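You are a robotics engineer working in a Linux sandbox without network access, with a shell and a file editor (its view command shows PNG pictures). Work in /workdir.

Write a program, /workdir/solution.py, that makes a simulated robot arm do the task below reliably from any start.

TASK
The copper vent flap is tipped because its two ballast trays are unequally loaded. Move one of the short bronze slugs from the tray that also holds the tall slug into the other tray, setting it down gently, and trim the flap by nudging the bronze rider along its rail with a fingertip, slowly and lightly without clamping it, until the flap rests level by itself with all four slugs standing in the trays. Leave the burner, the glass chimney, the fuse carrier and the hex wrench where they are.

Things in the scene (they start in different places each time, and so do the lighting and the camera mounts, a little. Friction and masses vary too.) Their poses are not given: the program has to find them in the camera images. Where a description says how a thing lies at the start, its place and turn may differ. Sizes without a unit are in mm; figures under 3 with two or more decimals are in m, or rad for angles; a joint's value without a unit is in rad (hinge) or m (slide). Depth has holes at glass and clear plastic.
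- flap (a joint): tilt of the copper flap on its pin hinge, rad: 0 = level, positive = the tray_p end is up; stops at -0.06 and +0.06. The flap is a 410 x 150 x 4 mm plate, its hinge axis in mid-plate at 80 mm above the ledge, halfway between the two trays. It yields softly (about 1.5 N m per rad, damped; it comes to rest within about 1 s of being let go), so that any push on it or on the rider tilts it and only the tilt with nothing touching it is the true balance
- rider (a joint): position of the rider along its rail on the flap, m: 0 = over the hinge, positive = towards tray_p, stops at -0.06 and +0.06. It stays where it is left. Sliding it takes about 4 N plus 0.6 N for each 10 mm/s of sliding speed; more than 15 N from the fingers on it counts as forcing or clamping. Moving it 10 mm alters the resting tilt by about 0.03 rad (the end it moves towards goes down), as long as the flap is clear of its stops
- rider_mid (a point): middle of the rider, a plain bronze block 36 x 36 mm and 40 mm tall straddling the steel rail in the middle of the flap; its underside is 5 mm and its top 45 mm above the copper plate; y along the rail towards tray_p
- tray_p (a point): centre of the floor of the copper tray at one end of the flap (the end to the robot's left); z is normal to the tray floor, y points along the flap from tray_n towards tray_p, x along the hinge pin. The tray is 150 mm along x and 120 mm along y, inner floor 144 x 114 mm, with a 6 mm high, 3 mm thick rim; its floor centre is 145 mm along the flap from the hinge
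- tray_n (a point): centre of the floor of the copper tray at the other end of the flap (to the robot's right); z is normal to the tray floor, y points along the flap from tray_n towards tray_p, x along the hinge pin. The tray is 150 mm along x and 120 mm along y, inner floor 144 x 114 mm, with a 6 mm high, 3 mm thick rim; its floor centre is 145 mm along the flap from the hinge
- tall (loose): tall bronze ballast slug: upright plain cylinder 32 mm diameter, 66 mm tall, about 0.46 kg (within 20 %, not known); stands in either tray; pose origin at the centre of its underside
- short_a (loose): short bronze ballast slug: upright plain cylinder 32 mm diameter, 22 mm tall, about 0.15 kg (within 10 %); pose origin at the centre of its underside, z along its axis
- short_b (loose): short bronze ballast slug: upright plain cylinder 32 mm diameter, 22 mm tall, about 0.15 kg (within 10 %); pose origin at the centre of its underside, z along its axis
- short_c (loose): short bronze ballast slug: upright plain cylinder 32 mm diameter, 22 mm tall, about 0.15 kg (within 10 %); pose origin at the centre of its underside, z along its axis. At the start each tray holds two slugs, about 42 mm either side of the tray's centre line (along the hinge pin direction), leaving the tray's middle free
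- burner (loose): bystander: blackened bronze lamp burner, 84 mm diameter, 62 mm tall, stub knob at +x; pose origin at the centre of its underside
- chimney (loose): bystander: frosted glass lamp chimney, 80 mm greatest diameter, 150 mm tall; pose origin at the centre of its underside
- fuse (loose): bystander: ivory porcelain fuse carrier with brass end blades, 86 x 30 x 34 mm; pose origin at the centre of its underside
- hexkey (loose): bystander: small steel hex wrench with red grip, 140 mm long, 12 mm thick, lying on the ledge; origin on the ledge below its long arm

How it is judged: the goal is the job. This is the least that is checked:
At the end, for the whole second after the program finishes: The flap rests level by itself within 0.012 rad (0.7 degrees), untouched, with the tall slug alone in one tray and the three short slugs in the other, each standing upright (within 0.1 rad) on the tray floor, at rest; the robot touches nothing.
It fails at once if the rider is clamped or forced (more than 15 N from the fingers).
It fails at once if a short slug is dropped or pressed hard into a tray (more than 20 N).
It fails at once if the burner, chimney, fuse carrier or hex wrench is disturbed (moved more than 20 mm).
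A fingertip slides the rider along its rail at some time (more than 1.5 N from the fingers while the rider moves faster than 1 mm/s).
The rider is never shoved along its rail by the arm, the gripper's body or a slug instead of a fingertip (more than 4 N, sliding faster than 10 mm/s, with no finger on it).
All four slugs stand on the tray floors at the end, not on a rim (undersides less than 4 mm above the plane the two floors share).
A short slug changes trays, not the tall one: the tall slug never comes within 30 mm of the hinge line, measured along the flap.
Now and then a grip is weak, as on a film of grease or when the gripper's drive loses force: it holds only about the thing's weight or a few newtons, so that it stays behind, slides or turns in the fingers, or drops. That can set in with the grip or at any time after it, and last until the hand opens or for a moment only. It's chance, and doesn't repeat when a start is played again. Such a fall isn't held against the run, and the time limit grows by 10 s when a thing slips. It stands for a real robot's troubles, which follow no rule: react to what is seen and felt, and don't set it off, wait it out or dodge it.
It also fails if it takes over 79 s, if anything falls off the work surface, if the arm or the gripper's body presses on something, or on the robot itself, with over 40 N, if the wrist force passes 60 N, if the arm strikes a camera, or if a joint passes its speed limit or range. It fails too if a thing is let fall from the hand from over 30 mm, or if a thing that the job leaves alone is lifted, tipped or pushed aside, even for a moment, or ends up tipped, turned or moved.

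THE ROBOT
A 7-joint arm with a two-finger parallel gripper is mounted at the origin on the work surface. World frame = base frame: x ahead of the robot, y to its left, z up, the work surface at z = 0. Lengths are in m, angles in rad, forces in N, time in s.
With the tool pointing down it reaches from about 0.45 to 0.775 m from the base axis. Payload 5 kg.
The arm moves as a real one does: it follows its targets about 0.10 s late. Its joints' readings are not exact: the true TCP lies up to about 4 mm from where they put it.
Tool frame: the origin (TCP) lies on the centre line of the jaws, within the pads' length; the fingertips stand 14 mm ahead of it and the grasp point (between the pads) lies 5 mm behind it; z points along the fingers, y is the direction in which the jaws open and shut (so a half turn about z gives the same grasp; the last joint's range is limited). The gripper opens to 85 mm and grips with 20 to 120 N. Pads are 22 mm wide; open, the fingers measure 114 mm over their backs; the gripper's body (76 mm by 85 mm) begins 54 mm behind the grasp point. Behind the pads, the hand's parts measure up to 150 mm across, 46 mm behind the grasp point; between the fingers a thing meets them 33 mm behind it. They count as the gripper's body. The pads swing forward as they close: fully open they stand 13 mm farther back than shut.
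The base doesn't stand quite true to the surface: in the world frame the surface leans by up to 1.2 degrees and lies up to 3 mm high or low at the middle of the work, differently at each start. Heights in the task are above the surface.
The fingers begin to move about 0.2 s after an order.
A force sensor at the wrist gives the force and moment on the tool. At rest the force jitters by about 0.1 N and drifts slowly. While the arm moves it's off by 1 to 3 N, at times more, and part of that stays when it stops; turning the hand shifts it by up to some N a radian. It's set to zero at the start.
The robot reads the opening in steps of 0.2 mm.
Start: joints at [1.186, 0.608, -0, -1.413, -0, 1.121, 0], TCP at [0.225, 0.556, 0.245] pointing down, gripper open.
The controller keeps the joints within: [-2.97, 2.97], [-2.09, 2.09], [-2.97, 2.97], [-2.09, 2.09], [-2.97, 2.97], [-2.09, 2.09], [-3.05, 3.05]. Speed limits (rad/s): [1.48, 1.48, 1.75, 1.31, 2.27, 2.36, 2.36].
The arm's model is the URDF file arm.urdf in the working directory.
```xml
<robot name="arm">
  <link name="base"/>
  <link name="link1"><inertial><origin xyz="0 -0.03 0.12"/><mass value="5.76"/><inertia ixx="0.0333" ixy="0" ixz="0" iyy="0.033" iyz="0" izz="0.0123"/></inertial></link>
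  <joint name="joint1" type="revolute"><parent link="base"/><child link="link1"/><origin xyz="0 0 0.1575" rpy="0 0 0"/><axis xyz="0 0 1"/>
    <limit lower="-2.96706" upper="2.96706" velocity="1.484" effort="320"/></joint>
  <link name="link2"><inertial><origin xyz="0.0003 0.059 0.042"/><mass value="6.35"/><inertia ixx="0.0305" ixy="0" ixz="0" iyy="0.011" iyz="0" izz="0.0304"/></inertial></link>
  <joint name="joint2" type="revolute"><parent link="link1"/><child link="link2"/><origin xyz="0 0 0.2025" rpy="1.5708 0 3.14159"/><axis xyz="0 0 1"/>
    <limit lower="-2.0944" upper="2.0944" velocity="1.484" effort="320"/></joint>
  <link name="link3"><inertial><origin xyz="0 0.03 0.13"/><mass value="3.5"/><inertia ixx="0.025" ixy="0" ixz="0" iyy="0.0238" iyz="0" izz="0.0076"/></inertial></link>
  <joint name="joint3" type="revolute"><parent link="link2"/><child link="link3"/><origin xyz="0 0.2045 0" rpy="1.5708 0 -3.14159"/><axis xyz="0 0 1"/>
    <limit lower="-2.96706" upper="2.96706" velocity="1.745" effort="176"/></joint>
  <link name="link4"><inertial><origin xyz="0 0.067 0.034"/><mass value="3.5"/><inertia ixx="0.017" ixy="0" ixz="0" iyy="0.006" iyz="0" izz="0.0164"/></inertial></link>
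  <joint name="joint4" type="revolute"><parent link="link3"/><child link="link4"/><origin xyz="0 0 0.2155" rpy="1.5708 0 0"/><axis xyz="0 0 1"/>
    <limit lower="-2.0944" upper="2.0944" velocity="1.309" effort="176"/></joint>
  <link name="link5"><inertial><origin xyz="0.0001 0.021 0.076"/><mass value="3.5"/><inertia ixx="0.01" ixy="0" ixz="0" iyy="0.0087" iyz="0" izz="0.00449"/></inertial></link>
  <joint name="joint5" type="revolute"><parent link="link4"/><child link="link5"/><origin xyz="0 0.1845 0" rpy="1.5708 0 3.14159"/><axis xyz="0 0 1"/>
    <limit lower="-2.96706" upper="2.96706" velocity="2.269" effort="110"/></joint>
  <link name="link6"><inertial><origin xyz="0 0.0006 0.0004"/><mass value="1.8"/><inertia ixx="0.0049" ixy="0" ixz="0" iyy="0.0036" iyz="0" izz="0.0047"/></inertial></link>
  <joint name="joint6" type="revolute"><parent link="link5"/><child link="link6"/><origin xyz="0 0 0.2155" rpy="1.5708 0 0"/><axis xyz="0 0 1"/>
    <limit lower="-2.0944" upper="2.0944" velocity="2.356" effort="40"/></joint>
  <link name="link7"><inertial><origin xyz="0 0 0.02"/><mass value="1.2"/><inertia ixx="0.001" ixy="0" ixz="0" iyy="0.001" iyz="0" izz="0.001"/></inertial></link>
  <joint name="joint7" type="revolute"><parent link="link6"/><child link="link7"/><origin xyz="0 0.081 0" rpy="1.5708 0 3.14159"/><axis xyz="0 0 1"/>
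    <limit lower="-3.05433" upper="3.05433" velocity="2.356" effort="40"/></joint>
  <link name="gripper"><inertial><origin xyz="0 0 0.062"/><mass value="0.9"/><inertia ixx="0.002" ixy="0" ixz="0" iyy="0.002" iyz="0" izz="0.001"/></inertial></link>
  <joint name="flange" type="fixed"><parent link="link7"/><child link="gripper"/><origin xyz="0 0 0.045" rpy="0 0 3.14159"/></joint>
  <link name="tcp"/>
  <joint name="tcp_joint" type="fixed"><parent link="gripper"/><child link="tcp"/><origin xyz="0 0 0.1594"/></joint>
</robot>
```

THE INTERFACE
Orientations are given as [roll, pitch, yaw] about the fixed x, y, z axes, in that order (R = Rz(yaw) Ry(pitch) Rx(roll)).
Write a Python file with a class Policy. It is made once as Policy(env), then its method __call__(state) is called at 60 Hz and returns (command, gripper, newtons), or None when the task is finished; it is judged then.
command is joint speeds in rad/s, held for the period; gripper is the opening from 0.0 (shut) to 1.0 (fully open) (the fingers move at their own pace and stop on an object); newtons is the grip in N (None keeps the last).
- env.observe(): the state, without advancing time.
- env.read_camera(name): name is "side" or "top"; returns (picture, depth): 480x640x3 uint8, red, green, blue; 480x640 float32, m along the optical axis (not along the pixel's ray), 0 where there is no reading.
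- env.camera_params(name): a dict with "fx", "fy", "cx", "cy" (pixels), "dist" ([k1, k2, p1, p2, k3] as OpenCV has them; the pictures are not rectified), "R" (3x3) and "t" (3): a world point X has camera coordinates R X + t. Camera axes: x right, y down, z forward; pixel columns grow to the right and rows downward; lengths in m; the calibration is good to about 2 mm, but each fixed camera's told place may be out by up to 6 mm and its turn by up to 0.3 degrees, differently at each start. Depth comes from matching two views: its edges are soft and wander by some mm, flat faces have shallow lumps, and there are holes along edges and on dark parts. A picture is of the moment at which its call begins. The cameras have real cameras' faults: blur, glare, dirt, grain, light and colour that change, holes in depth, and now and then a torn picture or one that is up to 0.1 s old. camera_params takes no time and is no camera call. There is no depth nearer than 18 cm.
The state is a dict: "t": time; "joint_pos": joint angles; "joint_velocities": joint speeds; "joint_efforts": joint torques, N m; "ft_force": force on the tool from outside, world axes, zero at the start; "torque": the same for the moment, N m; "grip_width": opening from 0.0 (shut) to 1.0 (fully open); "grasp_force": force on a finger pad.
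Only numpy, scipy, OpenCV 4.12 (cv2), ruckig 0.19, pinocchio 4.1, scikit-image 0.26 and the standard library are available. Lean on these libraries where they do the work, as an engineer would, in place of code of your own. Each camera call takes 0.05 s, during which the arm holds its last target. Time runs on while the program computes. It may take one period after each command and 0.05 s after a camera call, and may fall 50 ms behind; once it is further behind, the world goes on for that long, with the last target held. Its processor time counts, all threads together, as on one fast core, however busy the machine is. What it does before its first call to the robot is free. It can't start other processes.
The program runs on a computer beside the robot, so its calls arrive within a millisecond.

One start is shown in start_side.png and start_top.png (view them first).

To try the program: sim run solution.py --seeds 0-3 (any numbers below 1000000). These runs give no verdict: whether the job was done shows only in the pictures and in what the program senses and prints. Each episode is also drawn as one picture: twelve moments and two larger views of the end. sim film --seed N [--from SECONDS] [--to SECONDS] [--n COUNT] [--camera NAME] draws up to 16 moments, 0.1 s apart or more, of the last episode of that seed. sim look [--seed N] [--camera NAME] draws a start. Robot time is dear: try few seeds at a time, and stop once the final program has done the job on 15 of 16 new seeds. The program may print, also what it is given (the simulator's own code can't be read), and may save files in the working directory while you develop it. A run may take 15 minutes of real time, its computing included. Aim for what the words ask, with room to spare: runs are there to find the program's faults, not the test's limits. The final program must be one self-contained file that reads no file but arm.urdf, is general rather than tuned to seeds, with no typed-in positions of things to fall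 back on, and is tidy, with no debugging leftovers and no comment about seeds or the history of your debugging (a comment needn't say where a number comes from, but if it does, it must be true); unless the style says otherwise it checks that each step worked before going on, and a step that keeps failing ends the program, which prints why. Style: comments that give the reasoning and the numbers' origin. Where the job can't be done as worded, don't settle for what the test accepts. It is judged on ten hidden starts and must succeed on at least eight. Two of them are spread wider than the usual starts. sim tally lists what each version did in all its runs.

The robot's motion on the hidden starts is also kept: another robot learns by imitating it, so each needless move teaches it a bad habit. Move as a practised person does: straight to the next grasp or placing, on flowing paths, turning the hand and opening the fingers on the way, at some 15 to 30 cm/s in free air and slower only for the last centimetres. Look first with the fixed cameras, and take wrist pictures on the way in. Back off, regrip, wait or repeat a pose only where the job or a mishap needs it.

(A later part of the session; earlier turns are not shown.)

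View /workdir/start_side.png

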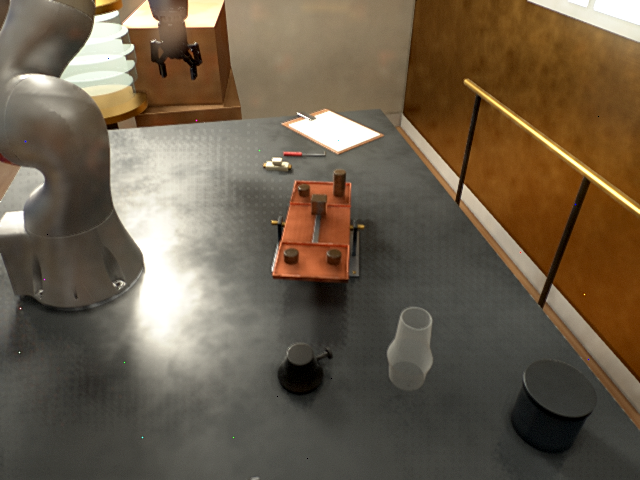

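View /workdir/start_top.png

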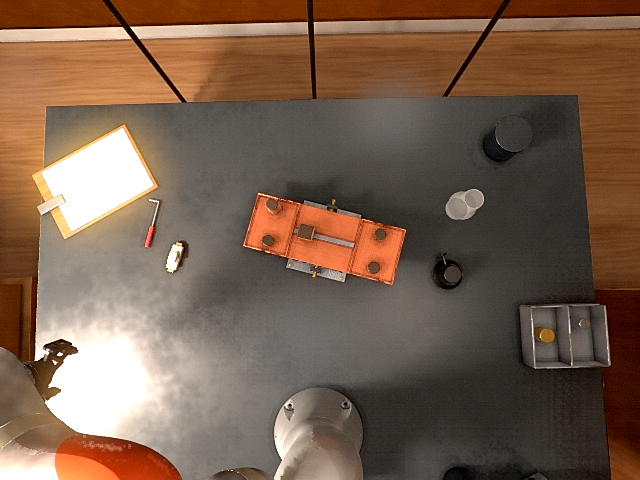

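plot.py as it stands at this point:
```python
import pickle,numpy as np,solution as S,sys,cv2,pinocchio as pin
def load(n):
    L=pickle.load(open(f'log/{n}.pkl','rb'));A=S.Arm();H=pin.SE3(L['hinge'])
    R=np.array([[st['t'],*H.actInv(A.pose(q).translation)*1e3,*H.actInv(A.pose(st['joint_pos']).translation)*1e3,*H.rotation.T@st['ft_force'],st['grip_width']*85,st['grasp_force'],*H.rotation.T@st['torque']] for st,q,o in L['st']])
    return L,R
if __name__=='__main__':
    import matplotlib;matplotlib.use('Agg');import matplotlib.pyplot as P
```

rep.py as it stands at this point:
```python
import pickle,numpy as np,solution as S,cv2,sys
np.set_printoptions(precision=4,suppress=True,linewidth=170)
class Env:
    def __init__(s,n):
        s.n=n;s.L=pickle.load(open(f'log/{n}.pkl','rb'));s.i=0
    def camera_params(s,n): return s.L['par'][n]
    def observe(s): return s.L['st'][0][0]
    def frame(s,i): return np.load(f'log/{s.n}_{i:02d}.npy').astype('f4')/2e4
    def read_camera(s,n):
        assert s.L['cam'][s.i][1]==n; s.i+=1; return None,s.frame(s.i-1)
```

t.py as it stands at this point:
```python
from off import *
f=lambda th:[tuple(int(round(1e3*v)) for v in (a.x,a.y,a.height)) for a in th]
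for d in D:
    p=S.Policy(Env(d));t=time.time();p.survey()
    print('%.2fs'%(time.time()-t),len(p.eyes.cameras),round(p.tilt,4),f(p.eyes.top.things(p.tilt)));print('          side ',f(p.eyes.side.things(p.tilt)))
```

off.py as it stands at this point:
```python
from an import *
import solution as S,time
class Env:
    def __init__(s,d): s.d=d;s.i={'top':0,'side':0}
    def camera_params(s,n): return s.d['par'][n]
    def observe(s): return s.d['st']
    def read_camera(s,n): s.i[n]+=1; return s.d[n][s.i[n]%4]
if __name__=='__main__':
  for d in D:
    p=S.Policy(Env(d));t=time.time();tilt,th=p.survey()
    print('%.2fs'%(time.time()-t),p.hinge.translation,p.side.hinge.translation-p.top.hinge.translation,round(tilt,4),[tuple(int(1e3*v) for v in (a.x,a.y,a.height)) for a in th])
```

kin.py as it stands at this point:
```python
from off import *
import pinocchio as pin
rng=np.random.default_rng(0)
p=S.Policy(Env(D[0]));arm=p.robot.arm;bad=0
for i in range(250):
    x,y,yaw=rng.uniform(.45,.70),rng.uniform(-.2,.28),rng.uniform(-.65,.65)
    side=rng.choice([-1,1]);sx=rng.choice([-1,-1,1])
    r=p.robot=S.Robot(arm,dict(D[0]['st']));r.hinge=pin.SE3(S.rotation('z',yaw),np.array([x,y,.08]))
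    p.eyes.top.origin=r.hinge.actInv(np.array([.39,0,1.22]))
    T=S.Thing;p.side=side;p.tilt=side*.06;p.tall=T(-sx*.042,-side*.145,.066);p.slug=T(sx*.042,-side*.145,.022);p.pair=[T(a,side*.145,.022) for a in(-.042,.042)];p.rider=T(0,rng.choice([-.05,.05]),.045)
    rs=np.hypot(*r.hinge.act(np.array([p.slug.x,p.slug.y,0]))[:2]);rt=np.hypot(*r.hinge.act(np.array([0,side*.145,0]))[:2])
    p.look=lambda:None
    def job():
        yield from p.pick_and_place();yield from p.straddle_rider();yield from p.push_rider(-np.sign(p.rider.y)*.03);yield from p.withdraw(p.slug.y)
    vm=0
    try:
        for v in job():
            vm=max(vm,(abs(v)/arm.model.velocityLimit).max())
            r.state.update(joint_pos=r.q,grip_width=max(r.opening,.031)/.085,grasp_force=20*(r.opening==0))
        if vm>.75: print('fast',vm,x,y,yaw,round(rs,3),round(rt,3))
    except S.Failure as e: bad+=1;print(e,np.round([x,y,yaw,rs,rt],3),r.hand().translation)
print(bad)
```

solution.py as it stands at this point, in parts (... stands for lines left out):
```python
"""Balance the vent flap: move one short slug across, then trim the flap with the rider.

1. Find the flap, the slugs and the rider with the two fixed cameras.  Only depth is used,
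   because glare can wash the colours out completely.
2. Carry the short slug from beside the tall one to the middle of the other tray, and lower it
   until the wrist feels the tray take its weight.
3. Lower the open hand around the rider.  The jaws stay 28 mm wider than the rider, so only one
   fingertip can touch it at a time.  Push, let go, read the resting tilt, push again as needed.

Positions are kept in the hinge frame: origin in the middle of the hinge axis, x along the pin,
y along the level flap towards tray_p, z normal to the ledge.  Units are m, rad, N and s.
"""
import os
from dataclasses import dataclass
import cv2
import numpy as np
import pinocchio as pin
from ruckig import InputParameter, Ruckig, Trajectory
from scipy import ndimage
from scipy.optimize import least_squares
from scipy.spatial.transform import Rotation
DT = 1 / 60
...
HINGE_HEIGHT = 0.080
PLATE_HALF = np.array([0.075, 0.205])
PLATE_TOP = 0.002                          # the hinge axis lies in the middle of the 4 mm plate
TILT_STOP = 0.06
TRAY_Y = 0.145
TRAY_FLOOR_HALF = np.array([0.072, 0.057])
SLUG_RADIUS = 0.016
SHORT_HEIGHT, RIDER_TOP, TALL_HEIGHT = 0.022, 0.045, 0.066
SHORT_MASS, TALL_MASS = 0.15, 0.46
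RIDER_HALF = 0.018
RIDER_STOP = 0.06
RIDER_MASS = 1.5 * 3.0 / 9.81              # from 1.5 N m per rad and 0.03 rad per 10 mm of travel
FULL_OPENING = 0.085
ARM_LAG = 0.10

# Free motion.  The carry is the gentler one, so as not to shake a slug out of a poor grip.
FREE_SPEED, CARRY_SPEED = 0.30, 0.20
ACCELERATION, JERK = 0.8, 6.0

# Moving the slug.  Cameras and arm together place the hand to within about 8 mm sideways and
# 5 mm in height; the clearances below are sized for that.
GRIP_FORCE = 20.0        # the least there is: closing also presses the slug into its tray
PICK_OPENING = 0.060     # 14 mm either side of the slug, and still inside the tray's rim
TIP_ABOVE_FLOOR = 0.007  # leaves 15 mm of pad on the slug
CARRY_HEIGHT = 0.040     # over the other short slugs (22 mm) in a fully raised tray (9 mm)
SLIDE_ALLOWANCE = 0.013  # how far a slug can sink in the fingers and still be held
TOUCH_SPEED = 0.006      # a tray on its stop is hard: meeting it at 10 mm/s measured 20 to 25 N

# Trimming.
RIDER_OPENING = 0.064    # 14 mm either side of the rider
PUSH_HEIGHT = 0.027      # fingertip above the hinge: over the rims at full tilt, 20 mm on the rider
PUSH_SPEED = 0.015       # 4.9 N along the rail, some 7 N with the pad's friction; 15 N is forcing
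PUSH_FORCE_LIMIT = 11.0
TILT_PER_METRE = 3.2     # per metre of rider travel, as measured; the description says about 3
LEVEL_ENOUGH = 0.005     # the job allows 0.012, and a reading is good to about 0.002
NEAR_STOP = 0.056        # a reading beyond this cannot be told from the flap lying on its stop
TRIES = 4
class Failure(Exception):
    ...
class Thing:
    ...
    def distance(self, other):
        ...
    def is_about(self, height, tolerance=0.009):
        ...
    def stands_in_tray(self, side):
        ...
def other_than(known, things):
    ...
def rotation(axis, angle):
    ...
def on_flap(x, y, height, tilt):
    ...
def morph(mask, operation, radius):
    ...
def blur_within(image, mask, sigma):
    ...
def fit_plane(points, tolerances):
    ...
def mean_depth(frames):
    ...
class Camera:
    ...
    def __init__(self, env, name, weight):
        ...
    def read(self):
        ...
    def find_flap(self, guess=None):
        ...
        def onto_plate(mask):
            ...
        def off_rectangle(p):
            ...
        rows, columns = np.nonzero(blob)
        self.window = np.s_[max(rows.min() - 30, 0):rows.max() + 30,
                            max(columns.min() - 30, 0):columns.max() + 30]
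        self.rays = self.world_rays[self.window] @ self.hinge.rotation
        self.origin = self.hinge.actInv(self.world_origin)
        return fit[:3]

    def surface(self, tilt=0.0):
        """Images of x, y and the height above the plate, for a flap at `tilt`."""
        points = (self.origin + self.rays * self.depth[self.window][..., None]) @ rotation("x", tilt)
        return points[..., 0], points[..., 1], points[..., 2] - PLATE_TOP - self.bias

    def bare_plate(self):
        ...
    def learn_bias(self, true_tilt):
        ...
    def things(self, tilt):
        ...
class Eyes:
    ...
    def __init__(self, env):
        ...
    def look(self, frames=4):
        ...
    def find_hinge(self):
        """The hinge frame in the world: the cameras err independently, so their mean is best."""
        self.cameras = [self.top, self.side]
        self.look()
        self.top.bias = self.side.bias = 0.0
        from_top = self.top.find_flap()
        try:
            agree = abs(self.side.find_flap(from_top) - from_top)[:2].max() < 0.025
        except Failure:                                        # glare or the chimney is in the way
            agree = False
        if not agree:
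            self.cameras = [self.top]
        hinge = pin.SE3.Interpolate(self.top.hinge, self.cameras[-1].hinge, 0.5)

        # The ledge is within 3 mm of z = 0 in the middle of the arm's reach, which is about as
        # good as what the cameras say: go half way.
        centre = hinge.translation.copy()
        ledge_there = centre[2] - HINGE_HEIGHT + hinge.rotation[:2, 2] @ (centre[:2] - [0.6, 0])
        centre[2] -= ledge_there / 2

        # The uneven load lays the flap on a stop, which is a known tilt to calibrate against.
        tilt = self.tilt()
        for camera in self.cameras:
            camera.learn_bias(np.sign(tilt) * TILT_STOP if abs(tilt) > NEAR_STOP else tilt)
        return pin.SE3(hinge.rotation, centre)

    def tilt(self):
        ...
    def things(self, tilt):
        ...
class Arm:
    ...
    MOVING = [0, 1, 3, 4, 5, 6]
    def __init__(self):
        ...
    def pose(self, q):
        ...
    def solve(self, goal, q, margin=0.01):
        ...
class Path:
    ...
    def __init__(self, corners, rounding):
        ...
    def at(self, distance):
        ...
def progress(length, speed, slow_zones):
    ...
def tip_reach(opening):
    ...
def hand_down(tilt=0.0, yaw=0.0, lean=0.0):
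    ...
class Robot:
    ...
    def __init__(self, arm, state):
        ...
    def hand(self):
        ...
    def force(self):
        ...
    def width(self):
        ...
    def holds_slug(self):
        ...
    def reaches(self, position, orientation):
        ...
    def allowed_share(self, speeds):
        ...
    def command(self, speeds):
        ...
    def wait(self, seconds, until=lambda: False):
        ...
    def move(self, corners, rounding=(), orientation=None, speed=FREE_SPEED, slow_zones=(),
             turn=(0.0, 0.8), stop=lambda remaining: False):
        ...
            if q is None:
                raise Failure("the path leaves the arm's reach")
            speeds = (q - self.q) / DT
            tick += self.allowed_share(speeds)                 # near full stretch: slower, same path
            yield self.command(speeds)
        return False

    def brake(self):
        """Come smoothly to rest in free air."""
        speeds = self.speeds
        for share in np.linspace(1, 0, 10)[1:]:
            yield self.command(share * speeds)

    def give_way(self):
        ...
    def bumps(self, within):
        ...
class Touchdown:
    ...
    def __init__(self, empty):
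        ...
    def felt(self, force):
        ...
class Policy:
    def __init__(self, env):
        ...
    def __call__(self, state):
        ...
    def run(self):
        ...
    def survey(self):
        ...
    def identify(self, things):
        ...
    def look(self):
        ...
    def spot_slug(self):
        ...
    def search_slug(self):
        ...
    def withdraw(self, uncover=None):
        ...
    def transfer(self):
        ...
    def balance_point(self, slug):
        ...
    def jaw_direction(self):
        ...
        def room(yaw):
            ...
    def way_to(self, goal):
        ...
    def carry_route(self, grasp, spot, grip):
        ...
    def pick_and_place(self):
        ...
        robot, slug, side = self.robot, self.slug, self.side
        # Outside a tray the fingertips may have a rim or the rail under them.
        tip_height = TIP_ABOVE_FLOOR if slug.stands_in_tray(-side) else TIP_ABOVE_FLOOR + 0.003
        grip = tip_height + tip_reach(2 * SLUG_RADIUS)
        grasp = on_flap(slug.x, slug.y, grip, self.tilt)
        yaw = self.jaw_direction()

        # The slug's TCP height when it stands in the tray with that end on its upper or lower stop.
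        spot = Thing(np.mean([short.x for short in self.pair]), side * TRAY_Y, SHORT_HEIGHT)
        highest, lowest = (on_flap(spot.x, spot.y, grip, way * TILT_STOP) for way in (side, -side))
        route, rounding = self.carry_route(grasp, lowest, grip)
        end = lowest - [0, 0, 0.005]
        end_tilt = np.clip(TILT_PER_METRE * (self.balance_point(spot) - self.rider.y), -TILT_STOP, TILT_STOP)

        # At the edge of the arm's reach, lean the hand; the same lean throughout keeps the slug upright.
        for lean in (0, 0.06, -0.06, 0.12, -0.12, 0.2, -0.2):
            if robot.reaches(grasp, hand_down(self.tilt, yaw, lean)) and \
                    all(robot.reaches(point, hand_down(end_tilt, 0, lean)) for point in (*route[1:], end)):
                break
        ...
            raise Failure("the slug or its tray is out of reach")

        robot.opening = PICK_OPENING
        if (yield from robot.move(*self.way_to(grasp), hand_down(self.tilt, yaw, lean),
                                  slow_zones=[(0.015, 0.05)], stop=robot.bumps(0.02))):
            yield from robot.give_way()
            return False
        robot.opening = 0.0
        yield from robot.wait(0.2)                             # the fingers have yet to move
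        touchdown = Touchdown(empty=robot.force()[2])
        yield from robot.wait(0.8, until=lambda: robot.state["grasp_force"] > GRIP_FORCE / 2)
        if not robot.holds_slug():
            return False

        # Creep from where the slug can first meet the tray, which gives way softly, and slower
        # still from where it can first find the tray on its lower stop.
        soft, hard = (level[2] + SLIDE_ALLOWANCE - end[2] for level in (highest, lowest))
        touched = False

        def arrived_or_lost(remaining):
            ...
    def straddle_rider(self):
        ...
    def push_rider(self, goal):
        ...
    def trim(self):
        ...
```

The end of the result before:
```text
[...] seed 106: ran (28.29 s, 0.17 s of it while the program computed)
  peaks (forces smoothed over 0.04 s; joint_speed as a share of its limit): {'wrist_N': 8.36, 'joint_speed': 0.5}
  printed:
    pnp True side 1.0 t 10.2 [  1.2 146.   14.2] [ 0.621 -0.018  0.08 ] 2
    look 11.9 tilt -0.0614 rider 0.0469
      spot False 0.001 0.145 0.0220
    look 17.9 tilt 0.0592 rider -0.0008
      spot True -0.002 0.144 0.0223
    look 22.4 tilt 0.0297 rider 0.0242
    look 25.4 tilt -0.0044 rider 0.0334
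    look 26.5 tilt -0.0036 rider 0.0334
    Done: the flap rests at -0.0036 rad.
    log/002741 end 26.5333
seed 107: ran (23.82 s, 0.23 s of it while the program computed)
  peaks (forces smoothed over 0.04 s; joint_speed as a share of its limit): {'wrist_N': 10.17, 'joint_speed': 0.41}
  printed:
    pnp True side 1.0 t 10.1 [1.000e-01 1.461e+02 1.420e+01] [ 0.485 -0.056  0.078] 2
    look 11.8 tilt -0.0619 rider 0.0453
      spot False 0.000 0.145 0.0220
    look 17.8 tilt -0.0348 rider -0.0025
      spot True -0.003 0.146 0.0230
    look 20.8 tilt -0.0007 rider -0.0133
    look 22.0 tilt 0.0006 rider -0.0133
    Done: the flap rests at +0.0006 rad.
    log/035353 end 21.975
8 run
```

```bash
cd /workdir; cat > st.py <<'E'
from plot import *
import glob
for f in sorted(glob.glob('log/*.pkl')):
    n=f[4:-4];L,R=load(n)
    h=np.nonzero(R[:,11]>15)[0]
    if not len(h): print(n,'none');continue
    seg=R[h[0]+6:h[-1]-1]
    after=R[h[-1]+90:];c=np.nonzero(after[:,11]>1)[0]
    z0=after[np.argmin(abs(after[:,3]-after[c[0],3])>.01)]
    F=np.linalg.norm(after[:,7:10],axis=1)[c]
    y0=after[np.nonzero(abs(after[:,3]-after[c[0],3])<.01)[0][0],2]
    print(n,'gf %.1f-%.1f w %.1f-%.1f'%(seg[:,11].min(),seg[:,11].max(),seg[:,10].min(),seg[:,10].max()),'close F %.1f place F %.1f'%(R[h[0]-3:h[0]+8,9].max(),R[h[-1]-30:h[-1]+5,9].max()),'gap %.1f'%(y0-after[c[0],5]),'push F %.1f'%F.max())
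E
python3 st.py; sim film --seed 103 --from 1.5 --to 9 --n 16
```

```text
001535 gf 19.7-20.2 w 31.0-31.0 close F 8.6 place F 3.0 gap 23.4 push F 8.0
002741 gf 19.7-20.8 w 30.8-30.8 close F 7.5 place F 9.9 gap 10.1 push F 8.9
006983 gf 19.5-21.1 w 30.8-30.8 close F 10.6 place F 13.4 gap 14.8 push F 8.5
009165 gf 19.5-20.3 w 30.5-30.7 close F 9.6 place F 4.3 gap 24.6 push F 8.0
016449 gf 19.6-20.5 w 30.8-30.8 close F 9.1 place F 4.3 gap 13.1 push F 8.1
028628 gf 19.5-20.7 w 30.8-30.8 close F 10.3 place F 8.7 gap 8.6 push F 8.5
029611 gf 19.6-20.8 w 30.8-30.8 close F 9.0 place F 9.5 gap 14.4 push F 7.9
035353 gf 19.7-21.1 w 30.8-30.8 close F 8.6 place F 13.2 gap 13.8 push F 8.2
picture: /workdir/pics/part_2_103.png
```

View /workdir/pics/part_2_103.png

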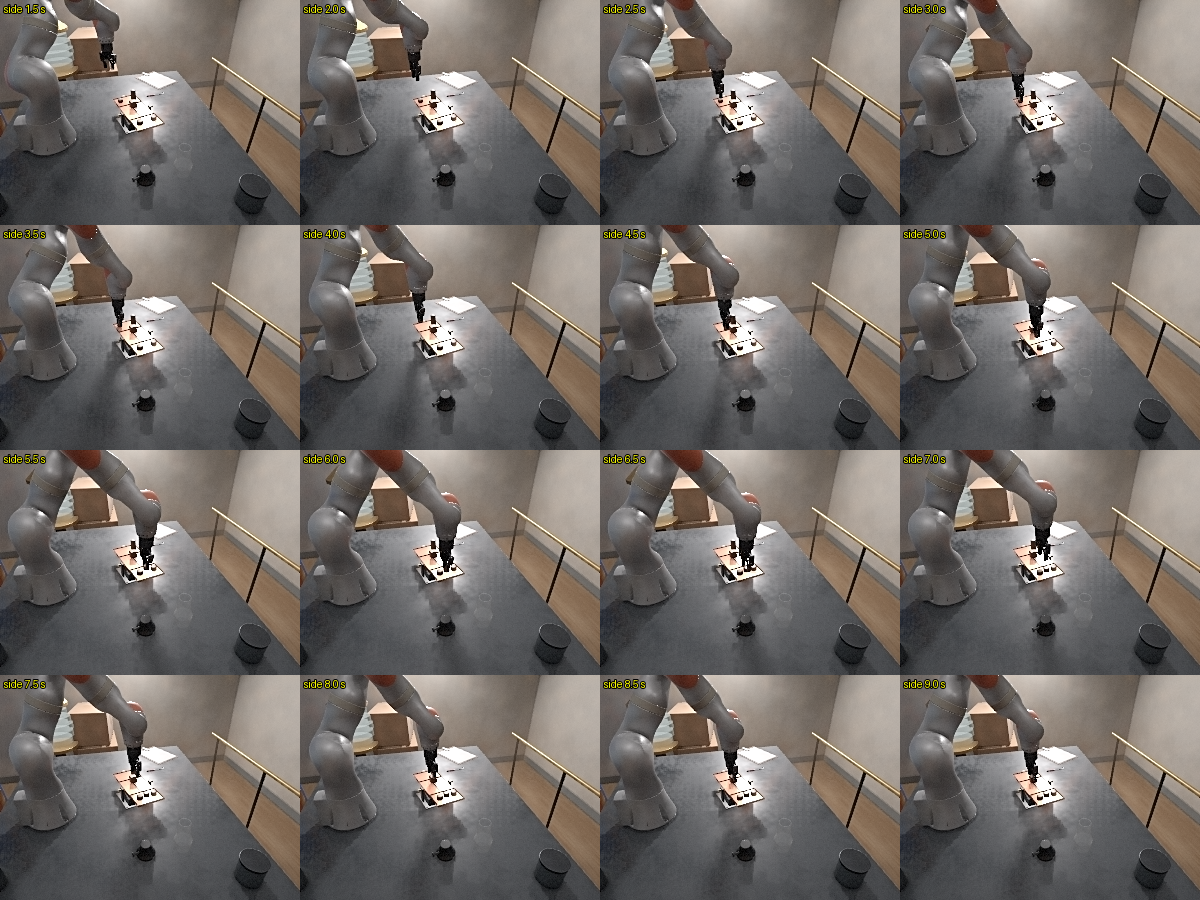

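```bash
cd /workdir; cat > t.py <<'E'
from rep import *
gaps={'001535':23.4,'002741':10.1,'006983':14.8,'009165':24.6,'016449':13.1,'028628':8.6,'029611':14.4,'035353':13.8}
for n,g in gaps.items():
    e=Env(n);p=S.Policy(e);p.survey();E=p.eyes
    d=E.top.hinge.actInv(E.side.hinge.translation)*1e3
    off=g-14+2.8
    print(n,'side-top',d.round(1),'hand err y %.1f  if top %.1f  if side %.1f'%(off,off-d[1]/2,off+d[1]/2),'lean diff',(E.side.hinge.rotation[:2,2]-E.top.hinge.rotation[:2,2]).round(4),E.top.hinge.translation.round(4), 'side things y',np.mean([t.y for t in E.side.things(p.tilt) if t.height<.03]).round(4),np.mean([t.y for t in E.top.things(p.tilt) if t.height<.03]).round(4))
E
python3 t.py
```

```text
001535 side-top [-9.1 -6.8  6.2] hand err y 12.2  if top 15.6  if side 8.8 lean diff [0.0049 0.0044] [0.4916 0.112  0.0711] side things y -0.0518 -0.0484
002741 side-top [-1.8 -3.2 -0.4] hand err y -1.1  if top 0.5  if side -2.7 lean diff [-0.0023  0.0043] [ 0.6222 -0.0161  0.0803] side things y 0.0414 0.0447
006983 side-top [-2.8 -0.4 -0.5] hand err y 3.6  if top 3.8  if side 3.4 lean diff [-0.001   0.0001] [ 0.4789 -0.0239  0.073 ] side things y 0.0479 0.0521
009165 side-top [-9.6  1.4  2.8] hand err y 13.4  if top 12.7  if side 14.1 lean diff [0.0044 0.0022] [0.4635 0.0803 0.0794] side things y -0.0519 -0.0475
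016449 side-top [-3.6 -7.8 -6.2] hand err y 1.9  if top 5.8  if side -2.0 lean diff [0.0029 0.0067] [ 0.4649 -0.0898  0.0775] side things y -0.0497 -0.0458
028628 side-top [-2.7  5.3 -3.6] hand err y -2.6  if top -5.2  if side 0.0 lean diff [-0.0004 -0.0021] [0.5322 0.0086 0.0795] side things y 0.0428 0.0489
029611 side-top [-0.8 -3.2  6.2] hand err y 3.2  if top 4.8  if side 1.6 lean diff [0.002  0.0023] [ 0.5434 -0.0162  0.0721] side things y 0.0452 0.0477
035353 side-top [-3.  10.7  1.4] hand err y 2.6  if top -2.8  if side 8.0 lean diff [ 0.0012 -0.0027] [ 0.4877 -0.0609  0.0733] side things y 0.045 0.0488
```

```bash
cd /workdir; cat > t.py <<'E'
from rep import *
import off
from scipy.optimize import least_squares
errs={'001535':(12.2,8.7),'002741':(-1.1,-1),'006983':(3.6,3),'009165':(13.4,11.7),'016449':(1.9,2.7),'028628':(-2.6,-3),'029611':(3.2,2),'035353':(2.6,1)}
envs=[(n,Env(n)) for n in errs]+[(i,off.Env(d)) for i,d in enumerate(off.D)]
tiles=[];rows=[]
for n,e in envs:
    p=S.Policy(e);p.survey();E=p.eyes;c=[]
    for cam in E.cameras:
        X=cam.world_origin+cam.world_rays*cam.depth[...,None];x,y,z=X.transpose(2,0,1)
        m=(np.hypot(x,y)<.14)&(z>.03)&(z<.14)&(x>-.04)
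        m=S.morph(m,cv2.MORPH_ERODE,2);P=X[m]
        f=lambda q:np.hypot(P[:,0]-q[0],P[:,1]-q[1])-np.polyval(q[2:],P[:,2]-.08)
        r=least_squares(f,[0,0,0,-.3,.1],loss='cauchy',f_scale=.002);c.append(r.x)
        if len(tiles)<6:
            v=np.zeros(z.shape);v[m]=r.fun;v=cv2.applyColorMap(np.clip(v/.012*255+128,0,255).astype('u1'),cv2.COLORMAP_TURBO);v[~m]=0
            tiles.append(cv2.resize(v[330:480,230:410] if cam.name=='top' else v[180:330,0:180],None,fx=3,fy=3,interpolation=0))
    d=(E.side.hinge.translation-E.top.hinge.translation)[:2]*1e3;b=(c[1]-c[0])[:2]*1e3
    rows.append(np.r_[d,b,c[0][:2]*1e3,c[1][:2]*1e3])
    print(n,'flap diff',d.round(1),'base diff',b.round(1),'top',(c[0][:2]*1e3).round(1),c[0][2:].round(3),'side',(c[1][:2]*1e3).round(1),c[1][2:].round(3),errs.get(n))
R=np.array(rows);print(R.mean(0),R.std(0),(R[:,:2]-R[:,2:4]).std(0))
cv2.imwrite('z.png',np.vstack([np.hstack(tiles[0::2]),np.hstack(tiles[1::2])]))
E
python3 t.py
```

View /workdir/z.png

```text
001535 flap diff [-9.1 -6.8] base diff [-4.6 -5.3] top [ 3.  10.3] [ 1.595 -0.232  0.095] side [-1.7  5. ] [ 0.84  -0.238  0.098] (12.2, 8.7)
002741 flap diff [-1.9 -3.1] base diff [ 3.8 -1.9] top [-2.2 -1.8] [ 1.386 -0.238  0.1  ] side [ 1.6 -3.8] [ 0.755 -0.241  0.099] (-1.1, -1)
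006983 flap diff [-2.7 -0.6] base diff [-1.9  2.2] top [-2.1  0.5] [ 0.524 -0.267  0.099] side [-4.   2.7] [ 1.524 -0.254  0.099] (3.6, 3)
009165 flap diff [-9.6 -1.1] base diff [-16.1  -0.5] top [4.6 9.8] [ 0.404 -0.233  0.097] side [-11.6   9.3] [ 0.763 -0.249  0.102] (13.4, 11.7)
016449 flap diff [-4.6 -7.1] base diff [-4.9 -8.7] top [4.8 4.6] [ 0.828 -0.252  0.099] side [-0.2 -4.1] [ 1.22  -0.248  0.096] (1.9, 2.7)
028628 flap diff [-0.9  5.8] base diff [-4.8  5.2] top [ 2.5 -9.3] [ 1.012 -0.286  0.096] side [-2.3 -4. ] [ 0.917 -0.249  0.098] (-2.6, -3)
029611 flap diff [-1.5 -3. ] base diff [ 3.2 -2.2] top [-7.3  1.4] [ 1.45  -0.261  0.098] side [-4.1 -0.8] [ 0.743 -0.26   0.097] (3.2, 2)
035353 flap diff [-4.6 10.1] base diff [-3.3 10.1] top [-1.9 -7.4] [ 1.543 -0.226  0.098] side [-5.1  2.7] [ 0.537 -0.244  0.097] (2.6, 1)
0 flap diff [-7.4 -7.1] base diff [-1.  -4.9] top [1.3 2.3] [ 1.284 -0.257  0.1  ] side [ 0.3 -2.6] [ 1.198 -0.268  0.099] None
1 flap diff [  6.6 -11.9] base diff [  2.5 -10.5] top [-1.8  9.1] [ 0.951 -0.265  0.098] side [ 0.7 -1.4] [ 1.326 -0.244  0.096] None
2 flap diff [2.6 6.4] base diff [-0.6 11.7] top [ 0.5 -2.5] [ 1.274 -0.237  0.099] side [-0.1  9.2] [ 1.531 -0.244  0.1  ] None
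3 flap diff [-0.1 -4.1] base diff [-0.3 -6.9] top [-4.1  2.7] [ 1.282 -0.239  0.096] side [-4.4 -4.2] [ 1.227 -0.236  0.098] None
4 flap diff [-1.7 -1.1] base diff [ 0.5 -6.9] top [-1.6  2.6] [ 1.116 -0.236  0.1  ] side [-1.1 -4.3] [ 0.854 -0.235  0.096] None
5 flap diff [-2.6  2.9] base diff [-5.2  3.4] top [8.8 1.7] [ 0.399 -0.27   0.099] side [3.6 5.1] [ 1.605 -0.252  0.098] None
6 flap diff [4.7 5.2] base diff [ 4.8 12.1] top [-4.5 -3.5] [ 1.073 -0.249  0.099] side [0.3 8.6] [ 1.297 -0.252  0.098] None
7 flap diff [-2.7  0.2] base diff [-4.   0.9] top [-1.  -3.5] [ 1.468 -0.259  0.098] side [-5.  -2.6] [ 0.98  -0.263  0.095] None
8 flap diff [ -2.9 -10.1] base diff [ 0.3 -1.3] top [-3.6 -1.6] [ 0.977 -0.26   0.1  ] side [-3.3 -2.9] [ 1.06  -0.272  0.103] None
9 flap diff [-11.7  -0.9] base diff [-10.6   0.1] top [6.  2.3] [ 1.623 -0.247  0.099] side [-4.6  2.4] [ 1.423 -0.257  0.099] None
10 flap diff [-1.6  4.4] base diff [-3.7  6. ] top [0.5 1.4] [ 1.978 -0.251  0.097] side [-3.2  7.4] [ 0.699 -0.261  0.101] None
11 flap diff [7.4 2.9] base diff [1.7 2.4] top [-3.6 -1.7] [ 1.198 -0.261  0.098] side [-1.9  0.7] [ 0.977 -0.257  0.098] None
[-2.2201 -0.9529 -2.212   0.2447 -0.0888  0.8768 -2.3008  1.1214] [4.8982 5.7063 4.8659 6.3797 3.9365 5.0126 3.1854 4.7703] [3.6495 3.1066]
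```

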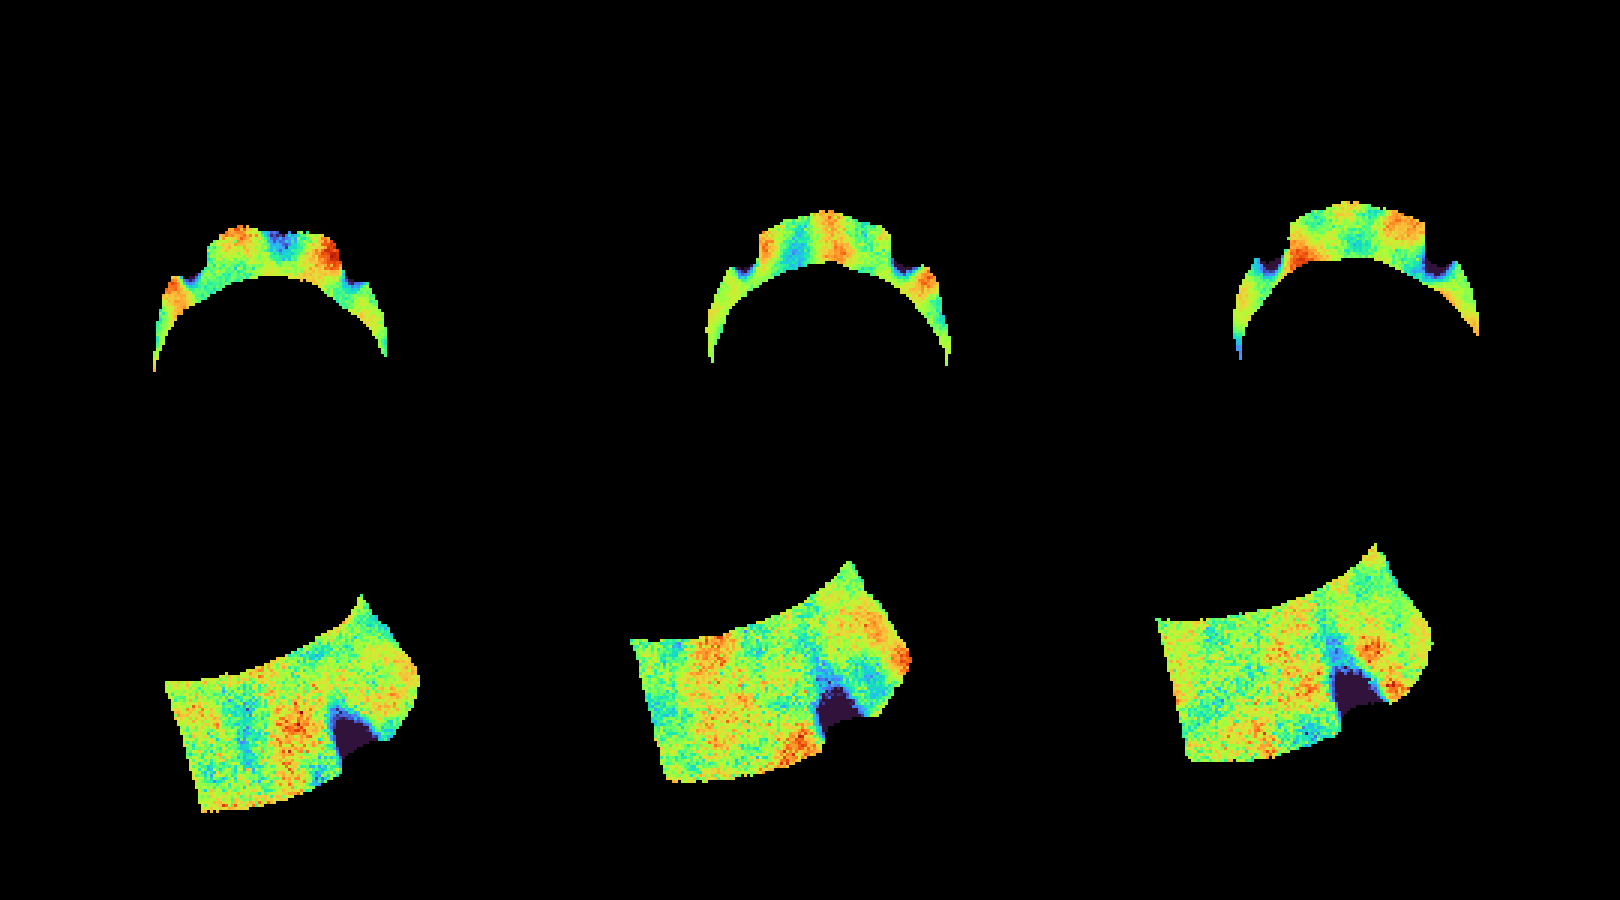

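```bash
cd /workdir; python3 - <<'E'
s=open('solution.py').read()
def rep(a,b):
    global s
    assert s.count(a)==1,a
    s=s.replace(a,b)
rep('''    def surface(self''','''    def base_offset(self):
        """Where the robot's base, which is truly at the origin, appears to stand.

        The camera's told pose shifts the whole scene by up to 12 mm, and this reveals the shift.
        """
        points = self.world_origin + self.world_rays * self.depth[..., None]
        x, y, z = points.transpose(2, 0, 1)
        round_part = (np.hypot(x, y) < 0.14) & (z > 0.03) & (z < 0.14) & (x > -0.04)
        x, y, z = points[morph(round_part, cv2.MORPH_ERODE, 2)].T
        if len(z) < 300:
            return np.zeros(3)
        radius = np.polyval(BASE_PROFILE, z - 0.08)
        # The robust loss discounts the recesses for the bolts.
        fit = least_squares(lambda centre: np.hypot(x - centre[0], y - centre[1]) - radius, [0, 0],
                            loss="cauchy", f_scale=0.002)
        return np.array([*fit.x, 0])

    def surface(self''')
rep('''        centre = hinge.translation.copy()
''','''        centre = hinge.translation - np.mean([camera.base_offset() for camera in self.cameras], axis=0)
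''')
rep('''        # The ledge is within 3 mm of z = 0 in the middle of the arm's reach, which is about as
        # good as what the cameras say: go half way.
        centre = hinge.translation - np.mean([camera.base_offset() for camera in self.cameras], axis=0)
''','''        centre = hinge.translation - np.mean([camera.base_offset() for camera in self.cameras], axis=0)

        # The ledge is within 3 mm of z = 0 in the middle of the arm's reach, which is about as
        # good as what the cameras say: go half way.
''')
rep("self.cameras[-1].hinge, 0.5)\n\n","self.cameras[-1].hinge, 0.5)\n")
rep('''# Free motion.''','''# Radius of the robot's conical base as a polynomial in (z - 0.08), fitted to depth pictures of it.
BASE_PROFILE = (1.1, -0.25, 0.0985)

# Free motion.''')
rep("PICK_OPENING = 0.060     # 14 mm either side of the slug, and still inside the tray's rim","PICK_OPENING = 0.064     # 16 mm either side of the slug, and still inside the tray's rim")
rep("RIDER_OPENING = 0.064    # 14 mm","RIDER_OPENING = 0.066    # 15 mm")
rep("stay 28 mm wider","stay 30 mm wider")
rep("within about 8 mm sideways and\n# 5 mm in height;","within about 6 mm sideways and\n# 5 mm in height;")
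rep("TOUCH_SPEED = 0.006 ","TOUCH_SPEED = 0.0055")
open('solution.py','w').write(s)
E
cat > t.py <<'E'
from rep import *
import off
errs={'001535':10.5,'002741':-1,'006983':3.3,'009165':12.5,'016449':2.3,'028628':-2.8,'029611':2.6,'035353':1.8}
envs=[(n,Env(n)) for n in errs]+[(i,off.Env(d)) for i,d in enumerate(off.D)]
rows=[]
for n,e in envs:
    p=S.Policy(e);p.survey();E=p.eyes;c=[cam.base_offset()[:2]*1e3 for cam in E.cameras]
    d=(E.side.hinge.translation-E.top.hinge.translation)[:2]*1e3-(c[1]-c[0]);rows.append(np.r_[d,c[0],c[1]])
    print(n,d.round(1),np.mean(c,0).round(1),round(errs[n]-np.mean(c,0)[1],1) if n in errs else '')
print(np.mean(rows,0),np.std(rows,0))
E
python3 t.py
```

```text
001535 [-7.8 -1.7] [-1.1  7.9] 2.6
002741 [-4.5 -0.4] [ 0.8 -3.1] 2.1
006983 [-0.7 -2. ] [-2.6  1.2] 2.1
009165 [2.8 2.4] [-3.4  8.1] 4.4
016449 [ 2.5 -1.1] [1.8 1.4] 0.9
028628 [0.5 0.6] [-1.9 -6.1] 3.3
029611 [-4.4 -2.7] [-6.8  1.3] 1.3
035353 [ 0.  -1.6] [-3.8 -1.5] 3.3
0 [-4.8 -2. ] [ 1.6 -0.4] 
1 [ 4.8 -3.2] [-1.4  4.7] 
2 [ 3.  -3.1] [1.3 2.2] 
3 [-1.6  2.4] [-5.7 -0.3] 
4 [0.4 3.3] [-1.4  0.3] 
5 [ 2.7 -0.8] [6.1 3.4] 
6 [ 1.  -7.3] [-1.8  2.6] 
7 [ 3.7 -4. ] [-4.5 -1.3] 
8 [-3.7 -4.8] [-1.5 -4.3] 
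9 [-0.6  0.2] [1.6 1.8] 
10 [-0.1  0.8] [-0.8  3.3] 
11 [4.9 0.3] [-3.3 -0.4] 
[-0.0985 -1.2419 -0.2776  0.9015 -2.3993  1.1905] [3.4182 2.5334 4.0786 4.9793 3.1646 4.227 ]
```

```bash
cd /workdir; python3 - <<'E'
s=open('solution.py').read()
def rep(a,b):
    global s
    assert s.count(a)==1,a
    s=s.replace(a,b)
rep('''        robot.opening = 0.0
        yield from robot.wait(0.2)                             # the fingers have yet to move
        touchdown = Touchdown(empty=robot.force()[2])
        yield from robot.wait(0.8, until=lambda: robot.state["grasp_force"] > GRIP_FORCE / 2)
        if not robot.holds_slug():
            return False
''','''        robot.opening = 0.0
        yield from robot.wait(0.2)                             # the fingers have yet to move
        touchdown = Touchdown(empty=robot.force()[2])
        if not (yield from robot.grip()):
            return False
''')
rep('''    def brake(self):''','''    def grip(self):
        """Wait for a firm hold on the slug; if the pads report none, open and close once more."""
        def firm():
            return self.state["grasp_force"] > GRIP_FORCE / 2

        if not (yield from self.wait(0.6, until=firm)):
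            self.opening = PICK_OPENING
            yield from self.wait(0.3)
            self.opening = 0.0
            yield from self.wait(1.0, until=firm)
        return firm() and self.holds_slug()

    def brake(self):''')
rep("""        # The slug's TCP height when it stands in the tray with that end on its upper or lower stop.""","""        # Where the TCP is when the slug stands in the tray, with that end on its upper or lower stop.
        # The way down ends 5 mm beyond the latter, to be sure of meeting the tray.""")
rep("""        end_tilt = np.clip(""","""        # The hand is held square to the flap as it should come to rest with the slug on it.
        end_tilt = np.clip(""")
open('solution.py','w').write(s)
E
awk 'length>110' solution.py; python3 -m pyflakes solution.py 2>/dev/null; OMP_NUM_THREADS=1 python3 kin.py | tail -1; sim run solution.py --seeds 200-207
```

```text
                x, y, _ = abs(np.array([other.x - self.slug.x, other.y - self.slug.y, 0]) @ rotation("z", yaw))
                                        stop=lambda _: np.linalg.norm(robot.force() - rest) > PUSH_FORCE_LIMIT)
9
seed 200: ran (24.62 s, 0.2 s of it while the program computed)
  peaks (forces smoothed over 0.04 s; joint_speed as a share of its limit): {'wrist_N': 8.25, 'joint_speed': 0.56}
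  printed:
    Done: the flap rests at +0.0042 rad.
seed 201: ran (21.58 s, 0.15 s of it while the program computed)
  peaks (forces smoothed over 0.04 s; joint_speed as a share of its limit): {'wrist_N': 7.98, 'joint_speed': 0.34}
  printed:
    Done: the flap rests at +0.0005 rad.
seed 202: ran (28.5 s, 0.05 s of it while the program computed)
  peaks (forces smoothed over 0.04 s; joint_speed as a share of its limit): {'wrist_N': 7.76, 'joint_speed': 0.42}
  printed:
    Done: the flap rests at +0.0004 rad.
seed 203: ran (21.07 s, 0.16 s of it while the program computed)
  peaks (forces smoothed over 0.04 s; joint_speed as a share of its limit): {'wrist_N': 7.77, 'joint_speed': 0.32}
  printed:
    Done: the flap rests at -0.0011 rad.
seed 204: ran (24.81 s, 0.12 s of it while the program computed)
  peaks (forces smoothed over 0.04 s; joint_speed as a share of its limit): {'wrist_N': 8.34, 'joint_speed': 0.39}
  printed:
    Done: the flap rests at +0.0006 rad.
seed 205: ran (20.78 s, 0.15 s of it while the program computed)
  peaks (forces smoothed over 0.04 s; joint_speed as a share of its limit): {'wrist_N': 7.46, 'joint_speed': 0.36}
  printed:
    Done: the flap rests at -0.0019 rad.
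seed 206: ran (22.08 s, 0.17 s of it while the program computed)
  peaks (forces smoothed over 0.04 s; joint_speed as a share of its limit): {'wrist_N': 8.19, 'joint_speed': 0.35}
  printed:
    Done: the flap rests at +0.0005 rad.
seed 207: ran (21.32 s, 0.14 s of it while the program computed)
  peaks (forces smoothed over 0.04 s; joint_speed as a share of its limit): {'wrist_N': 7.4, 'joint_speed': 0.37}
  printed:
    Done: the flap rests at +0.0021 rad.
seed 200 drawn, picture: /workdir/pics/film_44_200.png
seed 201 drawn, picture: /workdir/pics/film_44_201.png
seed 202 drawn, picture: /workdir/pics/film_44_202.png
seed 203 drawn, picture: /workdir/pics/film_44_203.png
seed 204 drawn, picture: /workdir/pics/film_44_204.png
seed 205 drawn, picture: /workdir/pics/film_44_205.png
seed 206 drawn, picture: /workdir/pics/film_44_206.png
seed 207 drawn, picture: /workdir/pics/film_44_207.png
8 run
```

```bash
cd /workdir; sim run solution.py --seeds 208-215 | grep -v drawn; python3 - <<'E'
import cv2,glob,numpy as np
T=[]
for s in range(200,216):
    im=cv2.imread(sorted(glob.glob(f'/workdir/pics/film_*_{s}.png'))[-1])
    t=np.hstack([im[675+130:675+340,170:430],im[675+110:675+320,600+190:600+430]]).copy()
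    cv2.putText(t,str(s),(3,15),0,.5,(255,255,255));T.append(t)
cv2.imwrite('/workdir/z.png',np.vstack([np.hstack(T[i:i+4]) for i in range(0,16,4)]))
E
sim tally
```

View /workdir/z.png

```text
seed 208: ran (25.48 s, 0.15 s of it while the program computed)
  peaks (forces smoothed over 0.04 s; joint_speed as a share of its limit): {'wrist_N': 7.51, 'joint_speed': 0.42}
  printed:
    Done: the flap rests at +0.0038 rad.
seed 209: ran (24.05 s, 0.05 s of it while the program computed)
  peaks (forces smoothed over 0.04 s; joint_speed as a share of its limit): {'wrist_N': 8.03, 'joint_speed': 0.59}
  printed:
    Done: the flap rests at -0.0037 rad.
seed 210: ran (27.63 s, 0.05 s of it while the program computed)
  peaks (forces smoothed over 0.04 s; joint_speed as a share of its limit): {'wrist_N': 7.55, 'joint_speed': 0.53}
  printed:
    Done: the flap rests at +0.0004 rad.
seed 211: ran (21.9 s, 0.15 s of it while the program computed)
  peaks (forces smoothed over 0.04 s; joint_speed as a share of its limit): {'wrist_N': 8.38, 'joint_speed': 0.37}
  printed:
    Done: the flap rests at -0.0018 rad.
seed 212: ran (24.32 s, 0.13 s of it while the program computed)
  peaks (forces smoothed over 0.04 s; joint_speed as a share of its limit): {'wrist_N': 7.41, 'joint_speed': 0.43}
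  printed:
    Done: the flap rests at -0.0010 rad.
seed 213: ran (21.18 s, 0.15 s of it while the program computed)
  peaks (forces smoothed over 0.04 s; joint_speed as a share of its limit): {'wrist_N': 8.25, 'joint_speed': 0.38}
  printed:
    Done: the flap rests at +0.0011 rad.
seed 214: ran (24.84 s, 0.16 s of it while the program computed)
  peaks (forces smoothed over 0.04 s; joint_speed as a share of its limit): {'wrist_N': 7.92, 'joint_speed': 0.43}
  printed:
    Done: the flap rests at +0.0005 rad.
seed 215: ran (24.47 s, 0.15 s of it while the program computed)
  peaks (forces smoothed over 0.04 s; joint_speed as a share of its limit): {'wrist_N': 7.85, 'joint_speed': 0.36}
  printed:
    Done: the flap rests at -0.0035 rad.
8 run
version 1, cap.py: 12 runs, on seeds 0-11; peak wrist force 0 N, highest fall 0 mm, largest shift of a thing to be left alone 0 mm
version 2, dev.py: 2 runs, on seeds 0-1; peak wrist force 6 N, highest fall 0 mm, largest shift of a thing to be left alone 0 mm
version 3, dev.py: 2 runs, on seeds 0-1; peak wrist force 58 N, highest fall 0 mm, largest shift of a thing to be left alone 0 mm
version 4, dev.py: 2 runs, on seeds 0-1; peak wrist force 25 N, highest fall 0 mm, largest shift of a thing to be left alone 0 mm
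version 5, dev.py: 4 runs, on seeds 0-3; peak wrist force 8 N, highest fall 0 mm, largest shift of a thing to be left alone 0 mm
version 6, drop.py: 6 runs, on seeds 4-9; peak wrist force 8 N, highest fall 32 mm, largest shift of a thing to be left alone 0 mm
version 7, dev.py: 8 runs, on seeds 100-107; peak wrist force 10 N, highest fall 0 mm, largest shift of a thing to be left alone 0 mm
version 8, solution.py as it stands: 16 runs, on seeds 200-215; peak wrist force 8 N, highest fall 0 mm, largest shift of a thing to be left alone 0 mm
```

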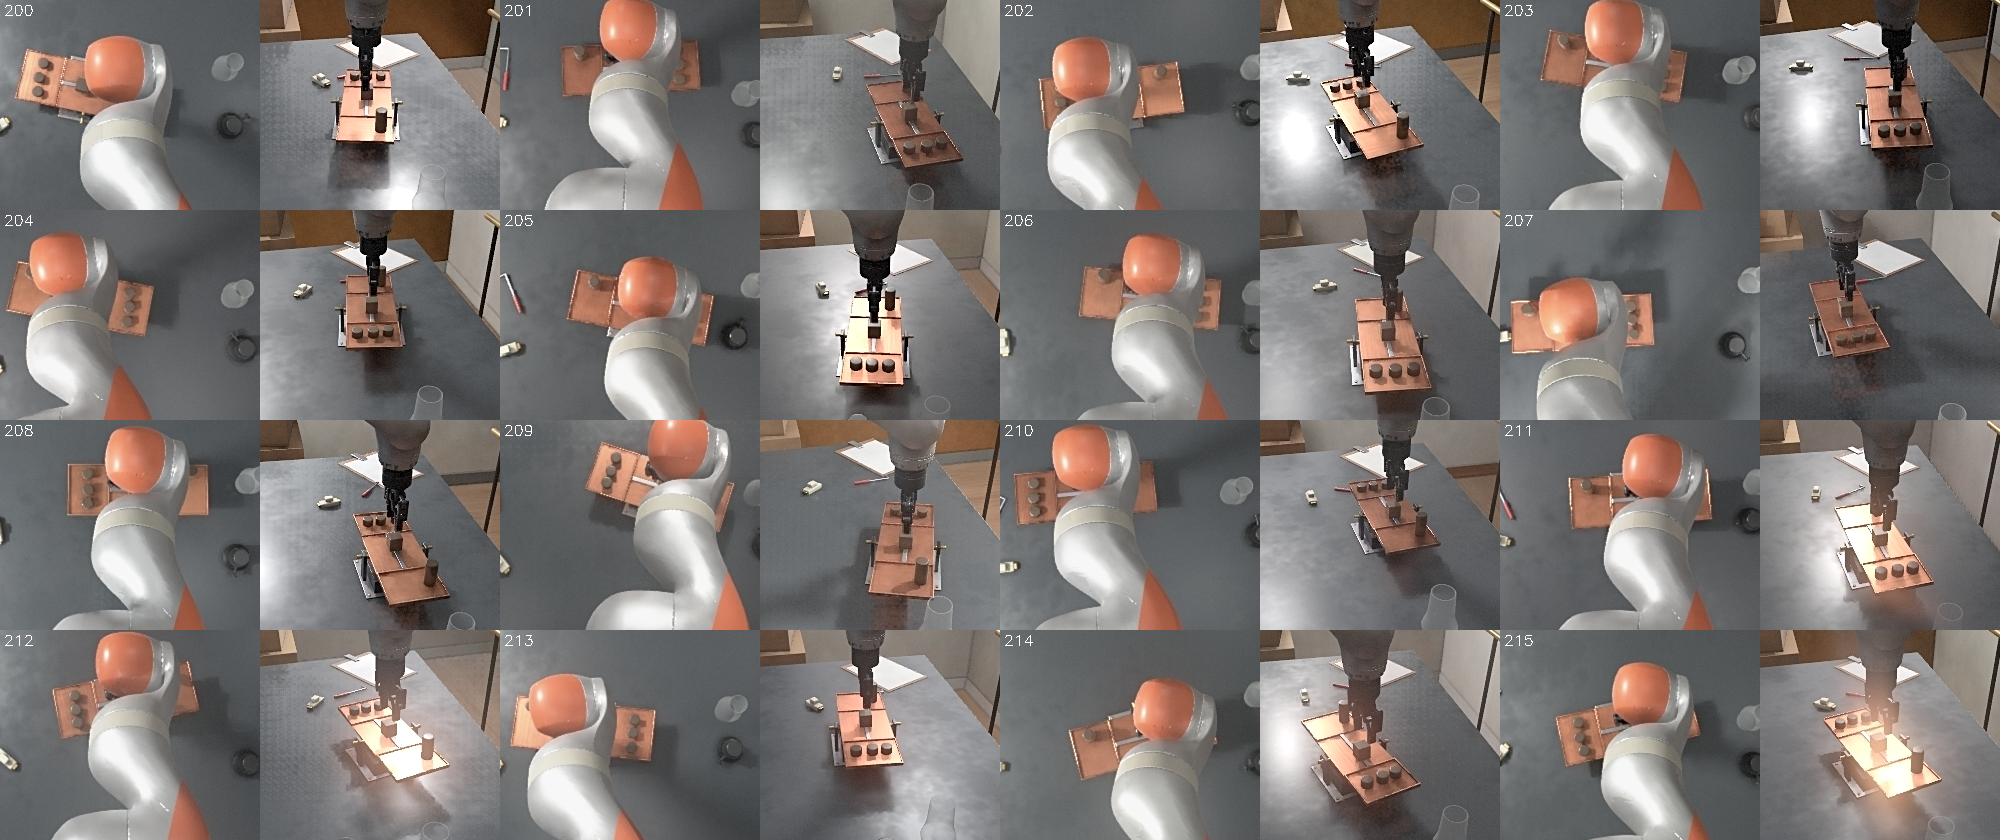

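```bash
cd /workdir; rm -rf log data __pycache__ an.py an2.py cap.py dev.py devtail.py drop.py droptail.py kin.py off.py pl.py plot.py rep.py st.py t.py view.py z.png r_*.png all_*.png; ls; grep -n -i "seed\|print(" solution.py; sim tally | tail -1
```

```text
arm.urdf
pics
solution.py
start_side.png
start_top.png
562:            print(f"Giving up: {failure}.")
577:                print(f"Done: the flap rests at {self.tilt:+.4f} rad.")
version 8, solution.py as it stands: 16 runs, on seeds 200-215; peak wrist force 8 N, highest fall 0 mm, largest shift of a thing to be left alone 0 mm
```

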